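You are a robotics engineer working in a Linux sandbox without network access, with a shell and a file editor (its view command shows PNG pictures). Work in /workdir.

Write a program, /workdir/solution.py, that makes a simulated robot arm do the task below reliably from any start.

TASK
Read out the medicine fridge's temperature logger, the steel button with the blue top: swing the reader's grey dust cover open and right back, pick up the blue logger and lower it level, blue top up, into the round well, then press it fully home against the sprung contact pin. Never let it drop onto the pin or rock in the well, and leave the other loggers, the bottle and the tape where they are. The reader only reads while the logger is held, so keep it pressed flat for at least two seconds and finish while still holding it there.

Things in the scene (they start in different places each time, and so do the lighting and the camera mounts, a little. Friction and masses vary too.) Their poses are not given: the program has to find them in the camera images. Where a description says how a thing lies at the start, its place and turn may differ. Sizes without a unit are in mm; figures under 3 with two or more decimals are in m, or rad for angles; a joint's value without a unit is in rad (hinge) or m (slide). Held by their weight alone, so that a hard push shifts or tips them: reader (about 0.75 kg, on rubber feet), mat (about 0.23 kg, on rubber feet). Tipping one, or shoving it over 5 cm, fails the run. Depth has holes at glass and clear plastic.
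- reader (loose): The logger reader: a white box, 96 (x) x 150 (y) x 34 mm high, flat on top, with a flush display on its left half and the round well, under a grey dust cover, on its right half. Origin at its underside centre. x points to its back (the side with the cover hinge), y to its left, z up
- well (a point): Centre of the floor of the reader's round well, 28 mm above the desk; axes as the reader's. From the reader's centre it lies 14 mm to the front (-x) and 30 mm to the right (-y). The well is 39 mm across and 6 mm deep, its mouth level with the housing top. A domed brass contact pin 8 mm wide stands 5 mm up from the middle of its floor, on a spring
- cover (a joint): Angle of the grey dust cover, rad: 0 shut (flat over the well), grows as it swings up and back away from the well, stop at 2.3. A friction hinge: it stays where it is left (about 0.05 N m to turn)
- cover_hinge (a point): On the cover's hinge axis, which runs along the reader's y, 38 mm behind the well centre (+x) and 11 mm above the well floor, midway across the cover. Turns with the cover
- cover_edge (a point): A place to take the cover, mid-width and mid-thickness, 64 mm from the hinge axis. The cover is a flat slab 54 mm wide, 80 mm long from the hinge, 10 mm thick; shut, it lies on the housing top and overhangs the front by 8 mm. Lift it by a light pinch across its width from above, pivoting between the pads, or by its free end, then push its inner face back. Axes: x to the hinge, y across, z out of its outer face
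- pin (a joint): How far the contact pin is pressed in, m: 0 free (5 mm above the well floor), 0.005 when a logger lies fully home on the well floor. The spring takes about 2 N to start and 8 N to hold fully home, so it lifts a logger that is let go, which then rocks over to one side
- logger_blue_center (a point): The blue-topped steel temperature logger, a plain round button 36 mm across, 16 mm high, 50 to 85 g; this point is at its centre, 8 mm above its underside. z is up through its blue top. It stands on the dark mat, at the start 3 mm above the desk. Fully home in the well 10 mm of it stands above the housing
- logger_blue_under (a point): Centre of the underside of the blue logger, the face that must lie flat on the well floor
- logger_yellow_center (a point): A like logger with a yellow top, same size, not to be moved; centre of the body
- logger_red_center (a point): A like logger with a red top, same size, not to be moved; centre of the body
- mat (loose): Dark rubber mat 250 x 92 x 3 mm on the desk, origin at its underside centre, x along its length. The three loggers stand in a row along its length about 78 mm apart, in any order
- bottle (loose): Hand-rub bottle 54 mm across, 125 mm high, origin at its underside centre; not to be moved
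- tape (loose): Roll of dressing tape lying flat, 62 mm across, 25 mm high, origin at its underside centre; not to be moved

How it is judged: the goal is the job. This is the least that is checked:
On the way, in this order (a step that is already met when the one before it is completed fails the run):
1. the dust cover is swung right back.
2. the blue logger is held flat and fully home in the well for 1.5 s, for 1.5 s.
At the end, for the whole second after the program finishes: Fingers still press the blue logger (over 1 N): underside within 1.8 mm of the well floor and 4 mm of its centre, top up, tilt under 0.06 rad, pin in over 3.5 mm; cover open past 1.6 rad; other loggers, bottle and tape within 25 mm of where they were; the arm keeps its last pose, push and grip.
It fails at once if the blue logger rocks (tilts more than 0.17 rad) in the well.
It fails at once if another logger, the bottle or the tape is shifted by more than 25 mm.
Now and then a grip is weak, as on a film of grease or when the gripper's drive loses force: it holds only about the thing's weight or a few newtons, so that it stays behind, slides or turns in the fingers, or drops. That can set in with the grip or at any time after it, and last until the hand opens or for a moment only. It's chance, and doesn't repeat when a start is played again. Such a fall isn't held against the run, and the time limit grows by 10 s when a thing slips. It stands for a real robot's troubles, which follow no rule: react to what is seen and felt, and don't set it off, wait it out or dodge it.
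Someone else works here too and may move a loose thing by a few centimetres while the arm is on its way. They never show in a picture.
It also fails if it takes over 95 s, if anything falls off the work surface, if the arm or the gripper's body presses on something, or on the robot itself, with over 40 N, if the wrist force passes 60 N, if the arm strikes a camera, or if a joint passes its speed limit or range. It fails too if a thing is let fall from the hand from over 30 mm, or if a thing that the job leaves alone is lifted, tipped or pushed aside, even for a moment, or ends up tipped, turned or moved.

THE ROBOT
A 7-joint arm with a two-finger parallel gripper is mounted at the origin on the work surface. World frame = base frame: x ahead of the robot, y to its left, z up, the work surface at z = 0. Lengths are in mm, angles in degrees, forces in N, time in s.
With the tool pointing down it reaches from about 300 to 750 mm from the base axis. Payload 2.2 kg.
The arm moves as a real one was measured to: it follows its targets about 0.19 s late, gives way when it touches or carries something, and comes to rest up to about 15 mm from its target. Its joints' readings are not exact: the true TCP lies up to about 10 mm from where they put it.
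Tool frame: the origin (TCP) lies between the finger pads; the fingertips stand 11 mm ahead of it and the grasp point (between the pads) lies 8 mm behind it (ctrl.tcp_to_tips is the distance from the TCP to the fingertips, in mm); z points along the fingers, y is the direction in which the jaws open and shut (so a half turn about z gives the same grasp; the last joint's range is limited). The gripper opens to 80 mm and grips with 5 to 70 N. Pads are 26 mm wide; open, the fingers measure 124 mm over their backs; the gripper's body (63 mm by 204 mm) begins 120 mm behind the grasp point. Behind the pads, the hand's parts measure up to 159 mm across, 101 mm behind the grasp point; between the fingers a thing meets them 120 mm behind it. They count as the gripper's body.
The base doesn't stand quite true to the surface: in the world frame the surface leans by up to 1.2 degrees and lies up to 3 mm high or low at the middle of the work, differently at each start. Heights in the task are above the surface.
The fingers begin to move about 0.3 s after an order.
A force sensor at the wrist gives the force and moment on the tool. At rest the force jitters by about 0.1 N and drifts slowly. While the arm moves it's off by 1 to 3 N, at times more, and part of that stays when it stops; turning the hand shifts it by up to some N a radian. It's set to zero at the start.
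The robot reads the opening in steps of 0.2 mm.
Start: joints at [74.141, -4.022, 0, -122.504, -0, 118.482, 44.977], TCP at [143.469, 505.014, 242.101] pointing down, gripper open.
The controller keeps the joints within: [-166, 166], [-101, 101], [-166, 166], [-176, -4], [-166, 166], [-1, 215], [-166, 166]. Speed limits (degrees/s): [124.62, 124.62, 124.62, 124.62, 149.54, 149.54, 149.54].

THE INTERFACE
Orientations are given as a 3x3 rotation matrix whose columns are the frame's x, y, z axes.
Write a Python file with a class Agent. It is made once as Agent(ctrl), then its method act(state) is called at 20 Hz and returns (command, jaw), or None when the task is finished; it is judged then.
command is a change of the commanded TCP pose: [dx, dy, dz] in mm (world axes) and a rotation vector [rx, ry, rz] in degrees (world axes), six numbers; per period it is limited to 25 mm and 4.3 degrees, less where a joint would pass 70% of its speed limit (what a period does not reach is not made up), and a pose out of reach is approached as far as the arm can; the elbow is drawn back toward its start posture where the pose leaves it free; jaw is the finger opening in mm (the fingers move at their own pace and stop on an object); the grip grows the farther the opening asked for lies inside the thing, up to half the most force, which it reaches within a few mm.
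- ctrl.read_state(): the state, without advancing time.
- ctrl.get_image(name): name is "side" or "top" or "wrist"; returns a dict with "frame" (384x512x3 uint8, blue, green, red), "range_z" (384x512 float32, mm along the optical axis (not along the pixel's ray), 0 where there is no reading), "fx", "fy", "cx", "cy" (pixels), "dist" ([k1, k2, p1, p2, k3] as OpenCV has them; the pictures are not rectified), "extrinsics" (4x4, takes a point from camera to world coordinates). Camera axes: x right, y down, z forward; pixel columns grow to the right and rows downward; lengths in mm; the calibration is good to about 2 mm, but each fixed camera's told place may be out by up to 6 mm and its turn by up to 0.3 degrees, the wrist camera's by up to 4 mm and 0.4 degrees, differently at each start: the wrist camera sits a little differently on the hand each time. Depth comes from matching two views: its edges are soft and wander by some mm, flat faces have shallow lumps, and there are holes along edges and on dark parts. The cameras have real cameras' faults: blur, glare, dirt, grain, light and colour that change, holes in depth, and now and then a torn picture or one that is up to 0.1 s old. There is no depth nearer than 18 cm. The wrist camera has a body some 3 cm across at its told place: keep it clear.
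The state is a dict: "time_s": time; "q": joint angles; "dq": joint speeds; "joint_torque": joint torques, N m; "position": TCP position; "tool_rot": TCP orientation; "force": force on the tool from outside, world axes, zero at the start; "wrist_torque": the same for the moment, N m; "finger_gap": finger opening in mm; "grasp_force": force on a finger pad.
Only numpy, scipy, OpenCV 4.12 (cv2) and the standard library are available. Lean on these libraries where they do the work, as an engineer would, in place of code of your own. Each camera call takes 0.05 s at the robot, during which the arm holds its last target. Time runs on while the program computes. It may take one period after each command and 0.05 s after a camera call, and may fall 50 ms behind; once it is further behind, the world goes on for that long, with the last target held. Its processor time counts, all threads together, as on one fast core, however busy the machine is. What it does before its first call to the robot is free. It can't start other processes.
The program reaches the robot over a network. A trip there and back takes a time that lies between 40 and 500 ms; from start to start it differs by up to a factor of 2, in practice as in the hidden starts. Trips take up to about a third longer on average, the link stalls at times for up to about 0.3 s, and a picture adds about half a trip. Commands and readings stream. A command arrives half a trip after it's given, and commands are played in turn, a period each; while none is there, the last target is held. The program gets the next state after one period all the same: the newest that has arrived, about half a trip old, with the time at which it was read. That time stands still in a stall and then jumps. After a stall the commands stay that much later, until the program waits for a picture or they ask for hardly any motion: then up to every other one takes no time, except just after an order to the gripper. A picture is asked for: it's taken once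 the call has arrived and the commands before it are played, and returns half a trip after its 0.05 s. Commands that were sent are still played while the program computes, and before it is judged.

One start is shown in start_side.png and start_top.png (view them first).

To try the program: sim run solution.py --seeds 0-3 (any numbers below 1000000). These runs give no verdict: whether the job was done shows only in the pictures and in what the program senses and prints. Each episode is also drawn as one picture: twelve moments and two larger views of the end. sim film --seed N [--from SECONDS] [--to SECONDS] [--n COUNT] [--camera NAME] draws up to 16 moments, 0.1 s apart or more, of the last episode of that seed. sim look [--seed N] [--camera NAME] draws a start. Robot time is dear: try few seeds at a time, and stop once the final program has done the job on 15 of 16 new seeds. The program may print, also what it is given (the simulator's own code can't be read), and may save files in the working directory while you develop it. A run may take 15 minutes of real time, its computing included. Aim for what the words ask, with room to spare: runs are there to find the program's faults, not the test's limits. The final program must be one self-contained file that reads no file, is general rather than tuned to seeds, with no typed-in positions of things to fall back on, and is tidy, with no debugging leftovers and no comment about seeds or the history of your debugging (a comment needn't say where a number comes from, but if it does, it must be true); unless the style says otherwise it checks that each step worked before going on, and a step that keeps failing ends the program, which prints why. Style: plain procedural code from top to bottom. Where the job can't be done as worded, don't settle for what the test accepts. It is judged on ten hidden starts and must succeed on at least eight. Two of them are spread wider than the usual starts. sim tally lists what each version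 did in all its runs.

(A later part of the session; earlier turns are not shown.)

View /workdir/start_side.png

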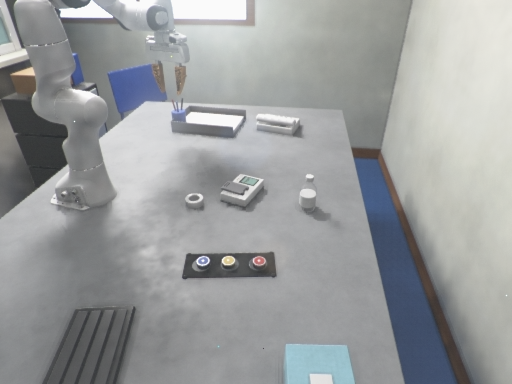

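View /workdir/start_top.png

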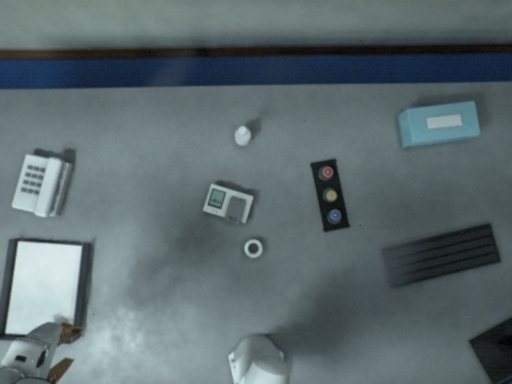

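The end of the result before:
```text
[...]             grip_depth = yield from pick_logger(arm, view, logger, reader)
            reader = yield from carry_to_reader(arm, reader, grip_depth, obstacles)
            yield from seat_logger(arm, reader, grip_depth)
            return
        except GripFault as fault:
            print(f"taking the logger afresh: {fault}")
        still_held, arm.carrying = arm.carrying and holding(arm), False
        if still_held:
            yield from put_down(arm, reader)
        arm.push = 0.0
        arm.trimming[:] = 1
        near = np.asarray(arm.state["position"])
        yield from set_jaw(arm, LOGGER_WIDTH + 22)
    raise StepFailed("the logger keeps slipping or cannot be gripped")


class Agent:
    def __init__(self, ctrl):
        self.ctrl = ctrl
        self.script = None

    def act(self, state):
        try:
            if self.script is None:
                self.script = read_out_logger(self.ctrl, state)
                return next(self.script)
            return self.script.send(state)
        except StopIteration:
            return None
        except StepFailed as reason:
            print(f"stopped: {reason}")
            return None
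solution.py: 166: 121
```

```bash
cd /workdir; PYTHONPATH=dev python3 - <<'EOF'
from ed import *
rep('"""Frame of the reader\'s top face, fitted to the edges of the housing and the display; None if they are not there."""','"""Frame of the reader\'s top face, fitted to the housing\'s and the display\'s edges, or None."""')
cut("# The reader, in a frame","class StepFailed",'''# The reader, in a frame at the centre of its top face (x to the back, y to the left).
HOUSING_HEIGHT = 34.0
HOUSING = (-48.0, 48.0, -75.0, 75.0)        # x from, x to, y from, y to
DISPLAY = (-25.5, 34.5, 17.9, 66.5)         # its dark frame, measured in wrist pictures
REST_PLACE = np.array([-14.0, 38.0, 0.0])   # where the logger is stood for a new grip
WELL = np.array([-14.0, -30.0, 0.0])
WELL_DEPTH = 6.0
PIN_TOP, PIN_PRELOAD, PIN_RATE = -1.0, 2.0, 1.2
HINGE = np.array([24.0, -30.0, 5.0])
COVER_WIDTH, COVER_LENGTH, COVER_THICKNESS = 54.0, 80.0, 10.0
COVER_STOP = 2.3
LOGGER_WIDTH, LOGGER_HEIGHT = 36.0, 16.0

# How the job is done.
COVER_PINCH_RADIUS, COVER_PUSH_RADIUS = 70.0, 68.0
COVER_PINCH_FORCE = 2.2     # light, or the pads' drag can make the reader slide
COVER_PUSHABLE, COVER_LIFTED, COVER_OPEN = 0.9, 1.33, 2.22
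GRIP_HEIGHT = 8.5           # fingertips above the logger's underside
GRIP_OPENING = 14.0         # far inside the logger, for the full gripping force
FIRM_GRIP = 20.0            # least pad force of a sound grip
PRESS_FORCE = 15.0
HOLD_TIME = 3.0
TRAVEL_HEIGHT = 115.0       # fingertips above the housing; clears the cover and the bottle
CARRY_HEIGHT = 14.0         # logger's underside above the housing
TRIES = 4

# The robot.
PERIOD = 0.05
NEAREST, FARTHEST = 310.0, 735.0
PAD_WIDTH = 26.0
FINGER_STIFFNESS = 5.5      # pad force per mm that the opening asked for lies inside the cover
LINKS = [(0, 333, 0), (0, 0, -90), (0, 316, 90), (82.5, 0, 90), (-82.5, 384, -90), (0, 0, 90)]  # a, d, alpha (deg)
FLANGE_TO_TCP = 194.3
# Stiffness and friction for joints 2, 4 and 6 in SI units, fitted to measured joint torques.
FLANGE_STIFFNESS = np.diag([390.0, 390.0, -10.0])
JOINT_STIFFNESS = np.diag([30.0, 25.0, 25.0])
JOINT_FRICTION = 0.85 * np.array([1.0, 0.8, 0.43])      # a little under, so that the arm does not hunt

UP = np.array([0.0, 0.0, 1.0])


''')
rep('"""Fit the reader where it was; if it has been moved, search round about first."""','"""Fit the reader where it was; if it is not there, search round about and fit again."""')
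save()
EOF
sed -n '/^def make_arm/,/^def lift_cover/p' solution.py; sim run solution.py --seeds 100-105
```

```text
def make_arm(ctrl, state):
    position, rotation = np.array(state["position"], float), np.array(state["tool_rot"], float)
    tool = np.eye(4)
    tool[:3] = np.column_stack([rotation, position])
    camera = np.asarray(ctrl.get_image("wrist")["extrinsics"], float)
    return SimpleNamespace(
        ctrl=ctrl, state=state, tips=float(ctrl.tcp_to_tips), jaw=80.0,
        tool_in_camera=np.linalg.inv(camera) @ tool,
        goal=position.copy(), rotation=rotation.copy(), sent=(position, rotation),
        trail=deque([position] * 5, 5), expected=position.copy(), forces=deque([np.zeros(3)], 8),
        trim=np.zeros(6), trimming=np.ones(6), push=0.0, carrying=False, fresh=True)


def lead(state, wanted, push):
    """How far the target must lead the tool (mm, rad) to overcome joint friction and press down."""
    position = np.asarray(state["position"])
    outward = np.append(position[:2] / np.hypot(*position[:2]), 0.0)
    sideways = np.cross(UP, outward)
    in_plane = np.zeros((3, 6))
    in_plane[0, :3], in_plane[1, :3], in_plane[2, 3:] = outward, UP, sideways
    joints, frame = [], np.eye(4)
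    for (a, d, alpha), q in zip(LINKS, state["q"]):
        link = np.eye(4)
        link[:3, :3] = Rotation.from_euler("XZ", [alpha, q], degrees=True).as_matrix()
        link[:3, 3] = [a, 0, 0] + d * link[:3, 2]
        frame = frame @ link
        joints.append(frame)
    axes, origins = np.array(joints[1::2])[:, :3, 2], np.array(joints[1::2])[:, :3, 3]
    flange = position - FLANGE_TO_TCP * np.asarray(state["tool_rot"])[:, 2]
    at_tcp, at_flange = (in_plane @ np.hstack([np.cross(axes, p - origins) / 1000, axes]).T
                         for p in (position, flange))
    stiffness = at_flange.T @ FLANGE_STIFFNESS @ at_flange + JOINT_STIFFNESS
    to_si = np.repeat([0.001, 1.0], 3)
    turning = np.clip(np.linalg.solve(at_tcp, in_plane @ (wanted * to_si)) / 0.0015, -1, 1)
    torque = JOINT_FRICTION * turning + push * (0.12 * at_tcp[0] - at_tcp[1])
    offset = in_plane.T @ at_tcp @ np.linalg.solve(stiffness, torque) / to_si
    offset[:3] += sideways * np.clip(0.3 * wanted[:3] @ sideways, -1.5, 1.5)
    return offset


def tick(arm):
    """One period of steering to the goal: friction is fed forward, and what remains is integrated."""
    state = arm.state
    velocity = (arm.goal - arm.trail[-1]) / PERIOD
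    arm.trail.append(arm.goal.copy())
    arm.expected += 0.3 * (arm.trail[0] - arm.expected)
    turn = Rotation.from_matrix(arm.rotation @ np.transpose(state["tool_rot"])).as_rotvec()
    if arm.fresh and np.linalg.norm(arm.goal - arm.expected) < 8 and np.linalg.norm(turn) < 0.04:
        error = np.append(np.clip(arm.expected - state["position"], -4, 4), turn)
        arm.trim += 1.1 * PERIOD * arm.trimming * error
        limit = np.repeat([20.0, 0.04], 3)
        arm.trim = np.clip(arm.trim, -limit, limit)
    wanted = np.append(arm.goal + 0.3 * velocity - state["position"], turn)
    offset = arm.trim + lead(state, wanted, arm.push)
    position = arm.goal + offset[:3]
    rotation = Rotation.from_rotvec(offset[3:]).as_matrix() @ arm.rotation
    command = np.append(position - arm.sent[0],
                        Rotation.from_matrix(rotation @ arm.sent[1].T).as_rotvec(degrees=True))
    arm.sent = (position, rotation)
    arm.state = yield command, arm.jaw
    arm.fresh = arm.state["time_s"] > state["time_s"]
    if arm.fresh:
        arm.forces.append(np.asarray(arm.state["force"]))
    if arm.carrying and not holding(arm):
        raise GripFault("it is no longer between the fingers")


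def feel(arm):
    """Like `tick`, but stays put while the link is stalled, so that no move in contact runs blind."""
    yield from tick(arm)
    while not arm.fresh:
        yield from tick(arm)


def holding(arm):
    return arm.state["finger_gap"] > GRIP_OPENING + 7


def check_grip(arm):
    if arm.state["grasp_force"] < FIRM_GRIP:
        raise GripFault("the grip is weak")


def force(arm, readings=2):
    return np.mean(list(arm.forces)[-readings:], axis=0)


def move(arm, goal, rotation=None, speed=180.0):
    start, start_rotation = arm.goal.copy(), arm.rotation
    turn = np.zeros(3) if rotation is None else Rotation.from_matrix(rotation @ start_rotation.T).as_rotvec()
    distance = np.linalg.norm(goal - start)
    seconds = max(distance / speed, np.sqrt(distance / 120), np.linalg.norm(turn) / 0.7, 0.2)
    for t in np.linspace(0, 1, round(seconds / PERIOD) + 1)[1:]:
        share = t * t * (3 - 2 * t)
        arm.goal = start + share * (goal - start)
        arm.rotation = Rotation.from_rotvec(share * turn).as_matrix() @ start_rotation
        yield from tick(arm)


def settle(arm, within, seconds=2.5):
    """Wait until the tool has stayed near the goal and almost still for a quarter of a second."""
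    recent = deque(maxlen=5)
    for _ in range(round(seconds / PERIOD)):
        yield from feel(arm)
        recent.append(np.asarray(arm.state["position"]))
        if (len(recent) == 5 and np.linalg.norm(recent[-1] - arm.goal) < within
                and np.linalg.norm(np.ptp(recent, axis=0)) < 0.4):
            return


def set_jaw(arm, opening):
    arm.jaw = opening
    for _ in range(12):
        yield from feel(arm)
    recent = deque(maxlen=4)
    for _ in range(40):
        yield from feel(arm)
        recent.append(arm.state["finger_gap"])
        if len(recent) == 4 and np.ptp(recent) < 0.3:
            return


def descend(arm, normal, distance, speed=10.0):
    """Go down by up to `distance`; returns the TCP position at which something was felt, or None."""
    start, unloaded = arm.goal.copy(), force(arm, 5)
    for depth in np.arange(0, distance + 0.4 * speed, speed * PERIOD):
        arm.goal = start - normal * min(depth, distance)
        yield from feel(arm)
        if (force(arm) - unloaded) @ normal > 2.0:
            touch = np.asarray(arm.state["position"])
            arm.goal += normal * ((touch - arm.goal) @ normal)
            arm.trail.extend([arm.goal.copy()] * 5)
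            arm.expected = arm.goal.copy()
            return touch
    return None


def rise_to(arm, z):
    if arm.goal[2] < z:
        yield from move(arm, np.append(arm.goal[:2], z))


# ---------------------------------------------------------------- the cover

def pinch_cover(arm):
    """Close on the cover's sides, trimming the opening until the pads press only lightly."""
    yield from set_jaw(arm, COVER_WIDTH - COVER_PINCH_FORCE / FINGER_STIFFNESS)
    for _ in range(3):
        excess = arm.state["grasp_force"] - COVER_PINCH_FORCE
        if abs(excess) < 0.8:
            return
        yield from set_jaw(arm, arm.jaw + excess / FINGER_STIFFNESS)


def lift_cover(arm, reader, angle):
seed 100: ran (53.71 s, 0.14 s of it while the program computed)
  peaks (forces smoothed over 0.04 s; joint_speed as a share of its limit): {'wrist_N': 14.0, 'joint_speed': 0.3}
  printed:
    cover at 0.06 rad
    cover at 1.21 rad
    cover at 2.31 rad
    logger held home for 3 s: 15 N, 0.9 mm off centre, +0.4 mm from the floor, tilt 0.009 rad
seed 101: ran (55.73 s, 0.1 s of it while the program computed)
  peaks (forces smoothed over 0.04 s; joint_speed as a share of its limit): {'wrist_N': 13.98, 'joint_speed': 0.28}
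  printed:
    cover at 0.06 rad
    cover at 1.14 rad
    cover at 2.31 rad
    logger held home for 3 s: 15 N, 0.7 mm off centre, +0.3 mm from the floor, tilt 0.004 rad
seed 102: ran (57.73 s, 0.14 s of it while the program computed)
  peaks (forces smoothed over 0.04 s; joint_speed as a share of its limit): {'wrist_N': 14.37, 'joint_speed': 0.32}; upsets: ['reader was moved 26 mm at 3.8 s']
  printed:
    cover at 0.13 rad
    cover at 1.23 rad
    cover at 2.31 rad
    logger held home for 3 s: 15 N, 0.4 mm off centre, +0.3 mm from the floor, tilt 0.007 rad
seed 103: ran (55.13 s, 0.09 s of it while the program computed)
  peaks (forces smoothed over 0.04 s; joint_speed as a share of its limit): {'wrist_N': 14.44, 'joint_speed': 0.25}; upsets: ['reader was moved 18 mm at 2.9 s']
  printed:
    cover at 0.15 rad
    cover at 1.21 rad
    cover at 2.32 rad
    logger held home for 3 s: 15 N, 0.6 mm off centre, +0.3 mm from the floor, tilt 0.005 rad
seed 104: ran (72.06 s, 0.07 s of it while the program computed)
  peaks (forces smoothed over 0.04 s; joint_speed as a share of its limit): {'wrist_N': 14.06, 'joint_speed': 0.33}
  printed:
    cover at 0.21 rad
    cover at 1.21 rad
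    cover at 2.31 rad
    taking the logger afresh: the grip is weak
    logger held home for 3 s: 15 N, 0.6 mm off centre, +0.3 mm from the floor, tilt 0.005 rad
seed 105: ran (59.43 s, 0.12 s of it while the program computed)
  peaks (forces smoothed over 0.04 s; joint_speed as a share of its limit): {'wrist_N': 14.44, 'joint_speed': 0.28}; upsets: ['reader was moved 29 mm at 4.0 s']
  printed:
    cover at 0.08 rad
    cover at 1.20 rad
    cover at 2.31 rad
    logger held home for 3 s: 15 N, 0.2 mm off centre, +0.3 mm from the floor, tilt 0.003 rad
seed 100 drawn, picture: /workdir/pics/film_32_100.png
seed 101 drawn, picture: /workdir/pics/film_32_101.png
seed 102 drawn, picture: /workdir/pics/film_32_102.png
seed 103 drawn, picture: /workdir/pics/film_32_103.png
seed 104 drawn, picture: /workdir/pics/film_32_104.png
seed 105 drawn, picture: /workdir/pics/film_32_105.png
6 run
```

```bash
cd /workdir; cat > dev/ends.py <<'EOF'
import sys,cv2,numpy as np,glob
o=[]
for s in sys.argv[1:]:
    f=cv2.imread(sorted(glob.glob(f'pics/film_*_{s}.png'))[-1])
    side=lambda a:cv2.resize(a[50:200,40:240],(300,225))
    r=np.hstack([side(f[:225,:300]),side(f[450:675,900:]),cv2.resize(f[705:1005,100:500],(300,225),interpolation=cv2.INTER_AREA)]);cv2.putText(r,s,(5,20),0,.7,(0,255,255),2);o.append(r)
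cv2.imwrite('m.png',np.vstack([np.hstack(o[i:i+2]) for i in range(0,len(o),2)]))
EOF
python3 dev/ends.py 100 101 102 103 104 105; sim run solution.py --seeds 106-110 | grep -v drawn; sim run solution.py --seeds 111-115 | grep -v drawn
```

View /workdir/m.png

```text
seed 106: ran (52.99 s, 0.09 s of it while the program computed)
  peaks (forces smoothed over 0.04 s; joint_speed as a share of its limit): {'wrist_N': 14.08, 'joint_speed': 0.28}
  printed:
    cover at 0.09 rad
    cover at 1.21 rad
    cover at 2.31 rad
    logger held home for 3 s: 15 N, 1.4 mm off centre, +0.4 mm from the floor, tilt 0.002 rad
seed 107: ran (56.68 s, 0.1 s of it while the program computed)
  peaks (forces smoothed over 0.04 s; joint_speed as a share of its limit): {'wrist_N': 14.24, 'joint_speed': 0.31}
  printed:
    cover at 0.03 rad
    cover at 1.20 rad
    cover at 2.31 rad
    logger held home for 3 s: 15 N, 0.2 mm off centre, +0.3 mm from the floor, tilt 0.009 rad
seed 108: ran (56.83 s, 0.09 s of it while the program computed)
  peaks (forces smoothed over 0.04 s; joint_speed as a share of its limit): {'wrist_N': 14.55, 'joint_speed': 0.31}; upsets: ['reader was moved 27 mm at 3.3 s']
  printed:
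    cover at 0.20 rad
    cover at 1.22 rad
    cover at 2.31 rad
    logger held home for 3 s: 15 N, 1.2 mm off centre, +0.4 mm from the floor, tilt 0.014 rad
seed 109: ran (54.06 s, 0.17 s of it while the program computed)
  peaks (forces smoothed over 0.04 s; joint_speed as a share of its limit): {'wrist_N': 14.13, 'joint_speed': 0.25}
  printed:
    cover at 0.04 rad
    cover at 1.20 rad
    cover at 2.31 rad
    logger held home for 3 s: 15 N, 1.0 mm off centre, +0.3 mm from the floor, tilt 0.014 rad
seed 110: ran (55.58 s, 0.13 s of it while the program computed)
  peaks (forces smoothed over 0.04 s; joint_speed as a share of its limit): {'wrist_N': 14.26, 'joint_speed': 0.27}
  printed:
    cover at 0.05 rad
    cover at 1.23 rad
    cover at 2.30 rad
    logger held home for 3 s: 15 N, 0.3 mm off centre, +0.3 mm from the floor, tilt 0.002 rad
5 run
seed 111: ran (56.03 s, 0.09 s of it while the program computed)
  peaks (forces smoothed over 0.04 s; joint_speed as a share of its limit): {'wrist_N': 15.28, 'joint_speed': 0.3}
  printed:
    cover at 0.22 rad
    cover at 1.23 rad
    cover at 2.32 rad
    logger held home for 3 s: 16 N, 1.8 mm off centre, +0.5 mm from the floor, tilt 0.006 rad
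seed 112: ran (56.95 s, 0.14 s of it while the program computed)
  peaks (forces smoothed over 0.04 s; joint_speed as a share of its limit): {'wrist_N': 14.7, 'joint_speed': 0.29}
  printed:
    cover at 0.16 rad
    cover at 1.21 rad
    cover at 2.30 rad
    logger held home for 3 s: 15 N, 0.5 mm off centre, +0.3 mm from the floor, tilt 0.006 rad
seed 113: ran (60.21 s, 0.1 s of it while the program computed)
  peaks (forces smoothed over 0.04 s; joint_speed as a share of its limit): {'wrist_N': 14.8, 'joint_speed': 0.29}
  printed:
    cover at 0.18 rad
    cover at 1.27 rad
    cover at 2.32 rad
    logger held home for 3 s: 15 N, 0.6 mm off centre, +0.3 mm from the floor, tilt 0.010 rad
seed 114: ran (55.26 s, 0.09 s of it while the program computed)
  peaks (forces smoothed over 0.04 s; joint_speed as a share of its limit): {'wrist_N': 14.36, 'joint_speed': 0.27}
  printed:
    cover at 0.24 rad
    cover at 1.25 rad
    cover at 2.31 rad
    logger held home for 3 s: 15 N, 0.3 mm off centre, +0.3 mm from the floor, tilt 0.009 rad
seed 115: ran (53.41 s, 0.09 s of it while the program computed)
  peaks (forces smoothed over 0.04 s; joint_speed as a share of its limit): {'wrist_N': 14.25, 'joint_speed': 0.26}
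  printed:
    cover at 0.06 rad
    cover at 1.22 rad
    cover at 2.30 rad
    logger held home for 3 s: 15 N, 0.7 mm off centre, +0.2 mm from the floor, tilt 0.006 rad
5 run
```

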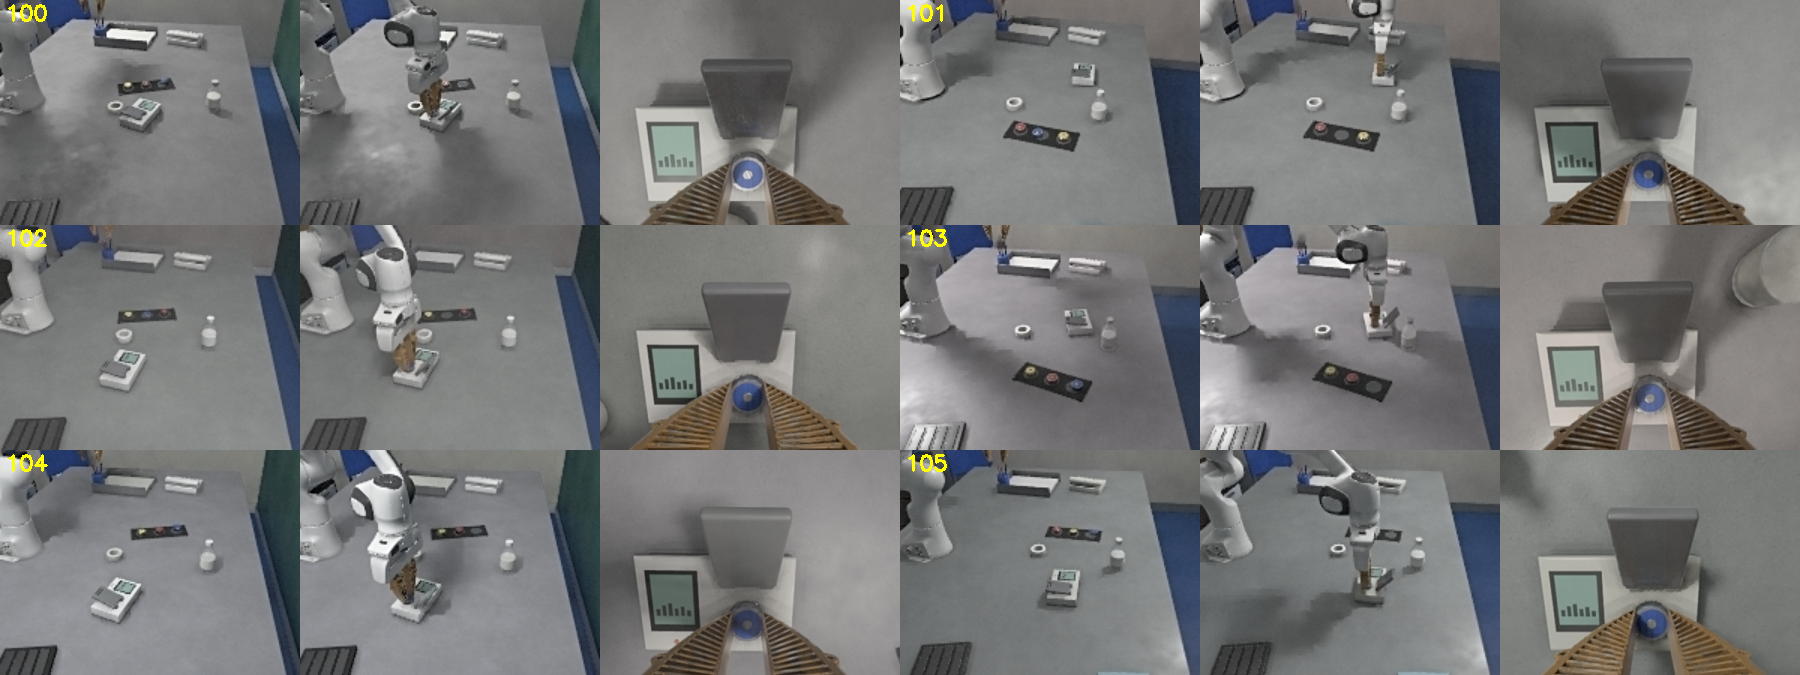

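```bash
cd /workdir; python3 dev/ends.py 106 107 108 109 110 111 112 113 114 115; sim tally | tail -40; grep -nE "DEV|seed|open\(|pickle" solution.py; wc -l solution.py
```

View /workdir/m.png

```text
versions 1-4: 4 runs
version 5, dev/logged.py: 1 runs, on seeds 1; peak wrist force 18 N, highest fall 0 mm, largest shift of a thing to be left alone 0 mm
version 6, dev/logged.py: 2 runs, on seeds 2-3; peak wrist force 14 N, highest fall 0 mm, largest shift of a thing to be left alone 0 mm
version 7, dev/logged.py: 4 runs, on seeds 4-7; peak wrist force 15 N, highest fall 0 mm, largest shift of a thing to be left alone 0 mm
version 8, dev/logged.py: 2 runs, on seeds 2,7; peak wrist force 15 N, highest fall 0 mm, largest shift of a thing to be left alone 0 mm
version 9, dev/logged.py: 6 runs, on seeds 8-13; peak wrist force 15 N, highest fall 30 mm, largest shift of a thing to be left alone 0 mm
version 10, dev/logged.py: 2 runs, on seeds 7-8; peak wrist force 15 N, highest fall 0 mm, largest shift of a thing to be left alone 0 mm
version 11, dev/fa.py: 1 runs, on seeds 8; peak wrist force 15 N, highest fall 0 mm, largest shift of a thing to be left alone 0 mm
version 12, dev/fb.py: 1 runs, on seeds 5; peak wrist force 15 N, highest fall 0 mm, largest shift of a thing to be left alone 0 mm
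version 13, dev/fd.py: 1 runs, on seeds 13; peak wrist force 4 N, highest fall 6 mm, largest shift of a thing to be left alone 0 mm
version 14, dev/fb.py: 1 runs, on seeds 5; peak wrist force 16 N, highest fall 0 mm, largest shift of a thing to be left alone 0 mm
version 15, dev/fb.py: 1 runs, on seeds 5; peak wrist force 15 N, highest fall 0 mm, largest shift of a thing to be left alone 0 mm
version 16, solution.py as it stands: 16 runs, on seeds 100-115; peak wrist force 15 N, highest fall 0 mm, largest shift of a thing to be left alone 0 mm
795 solution.py
```

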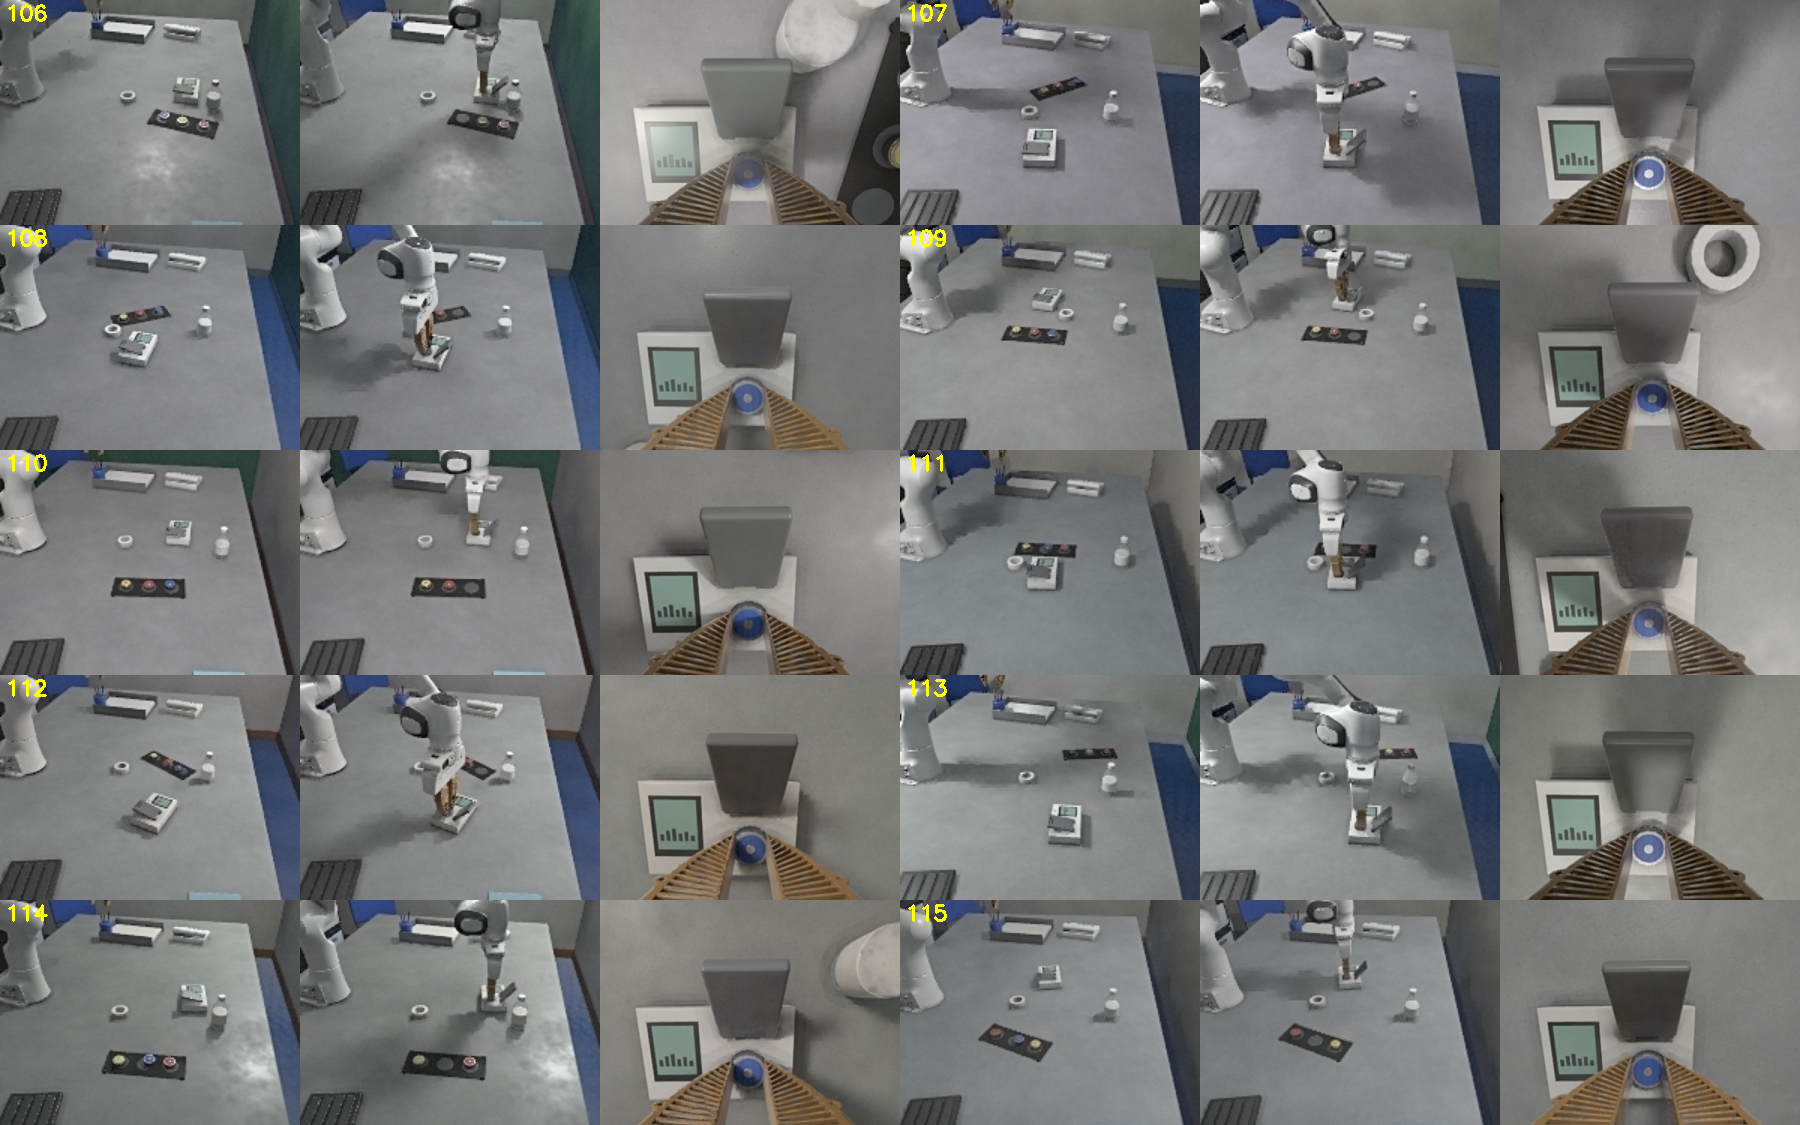

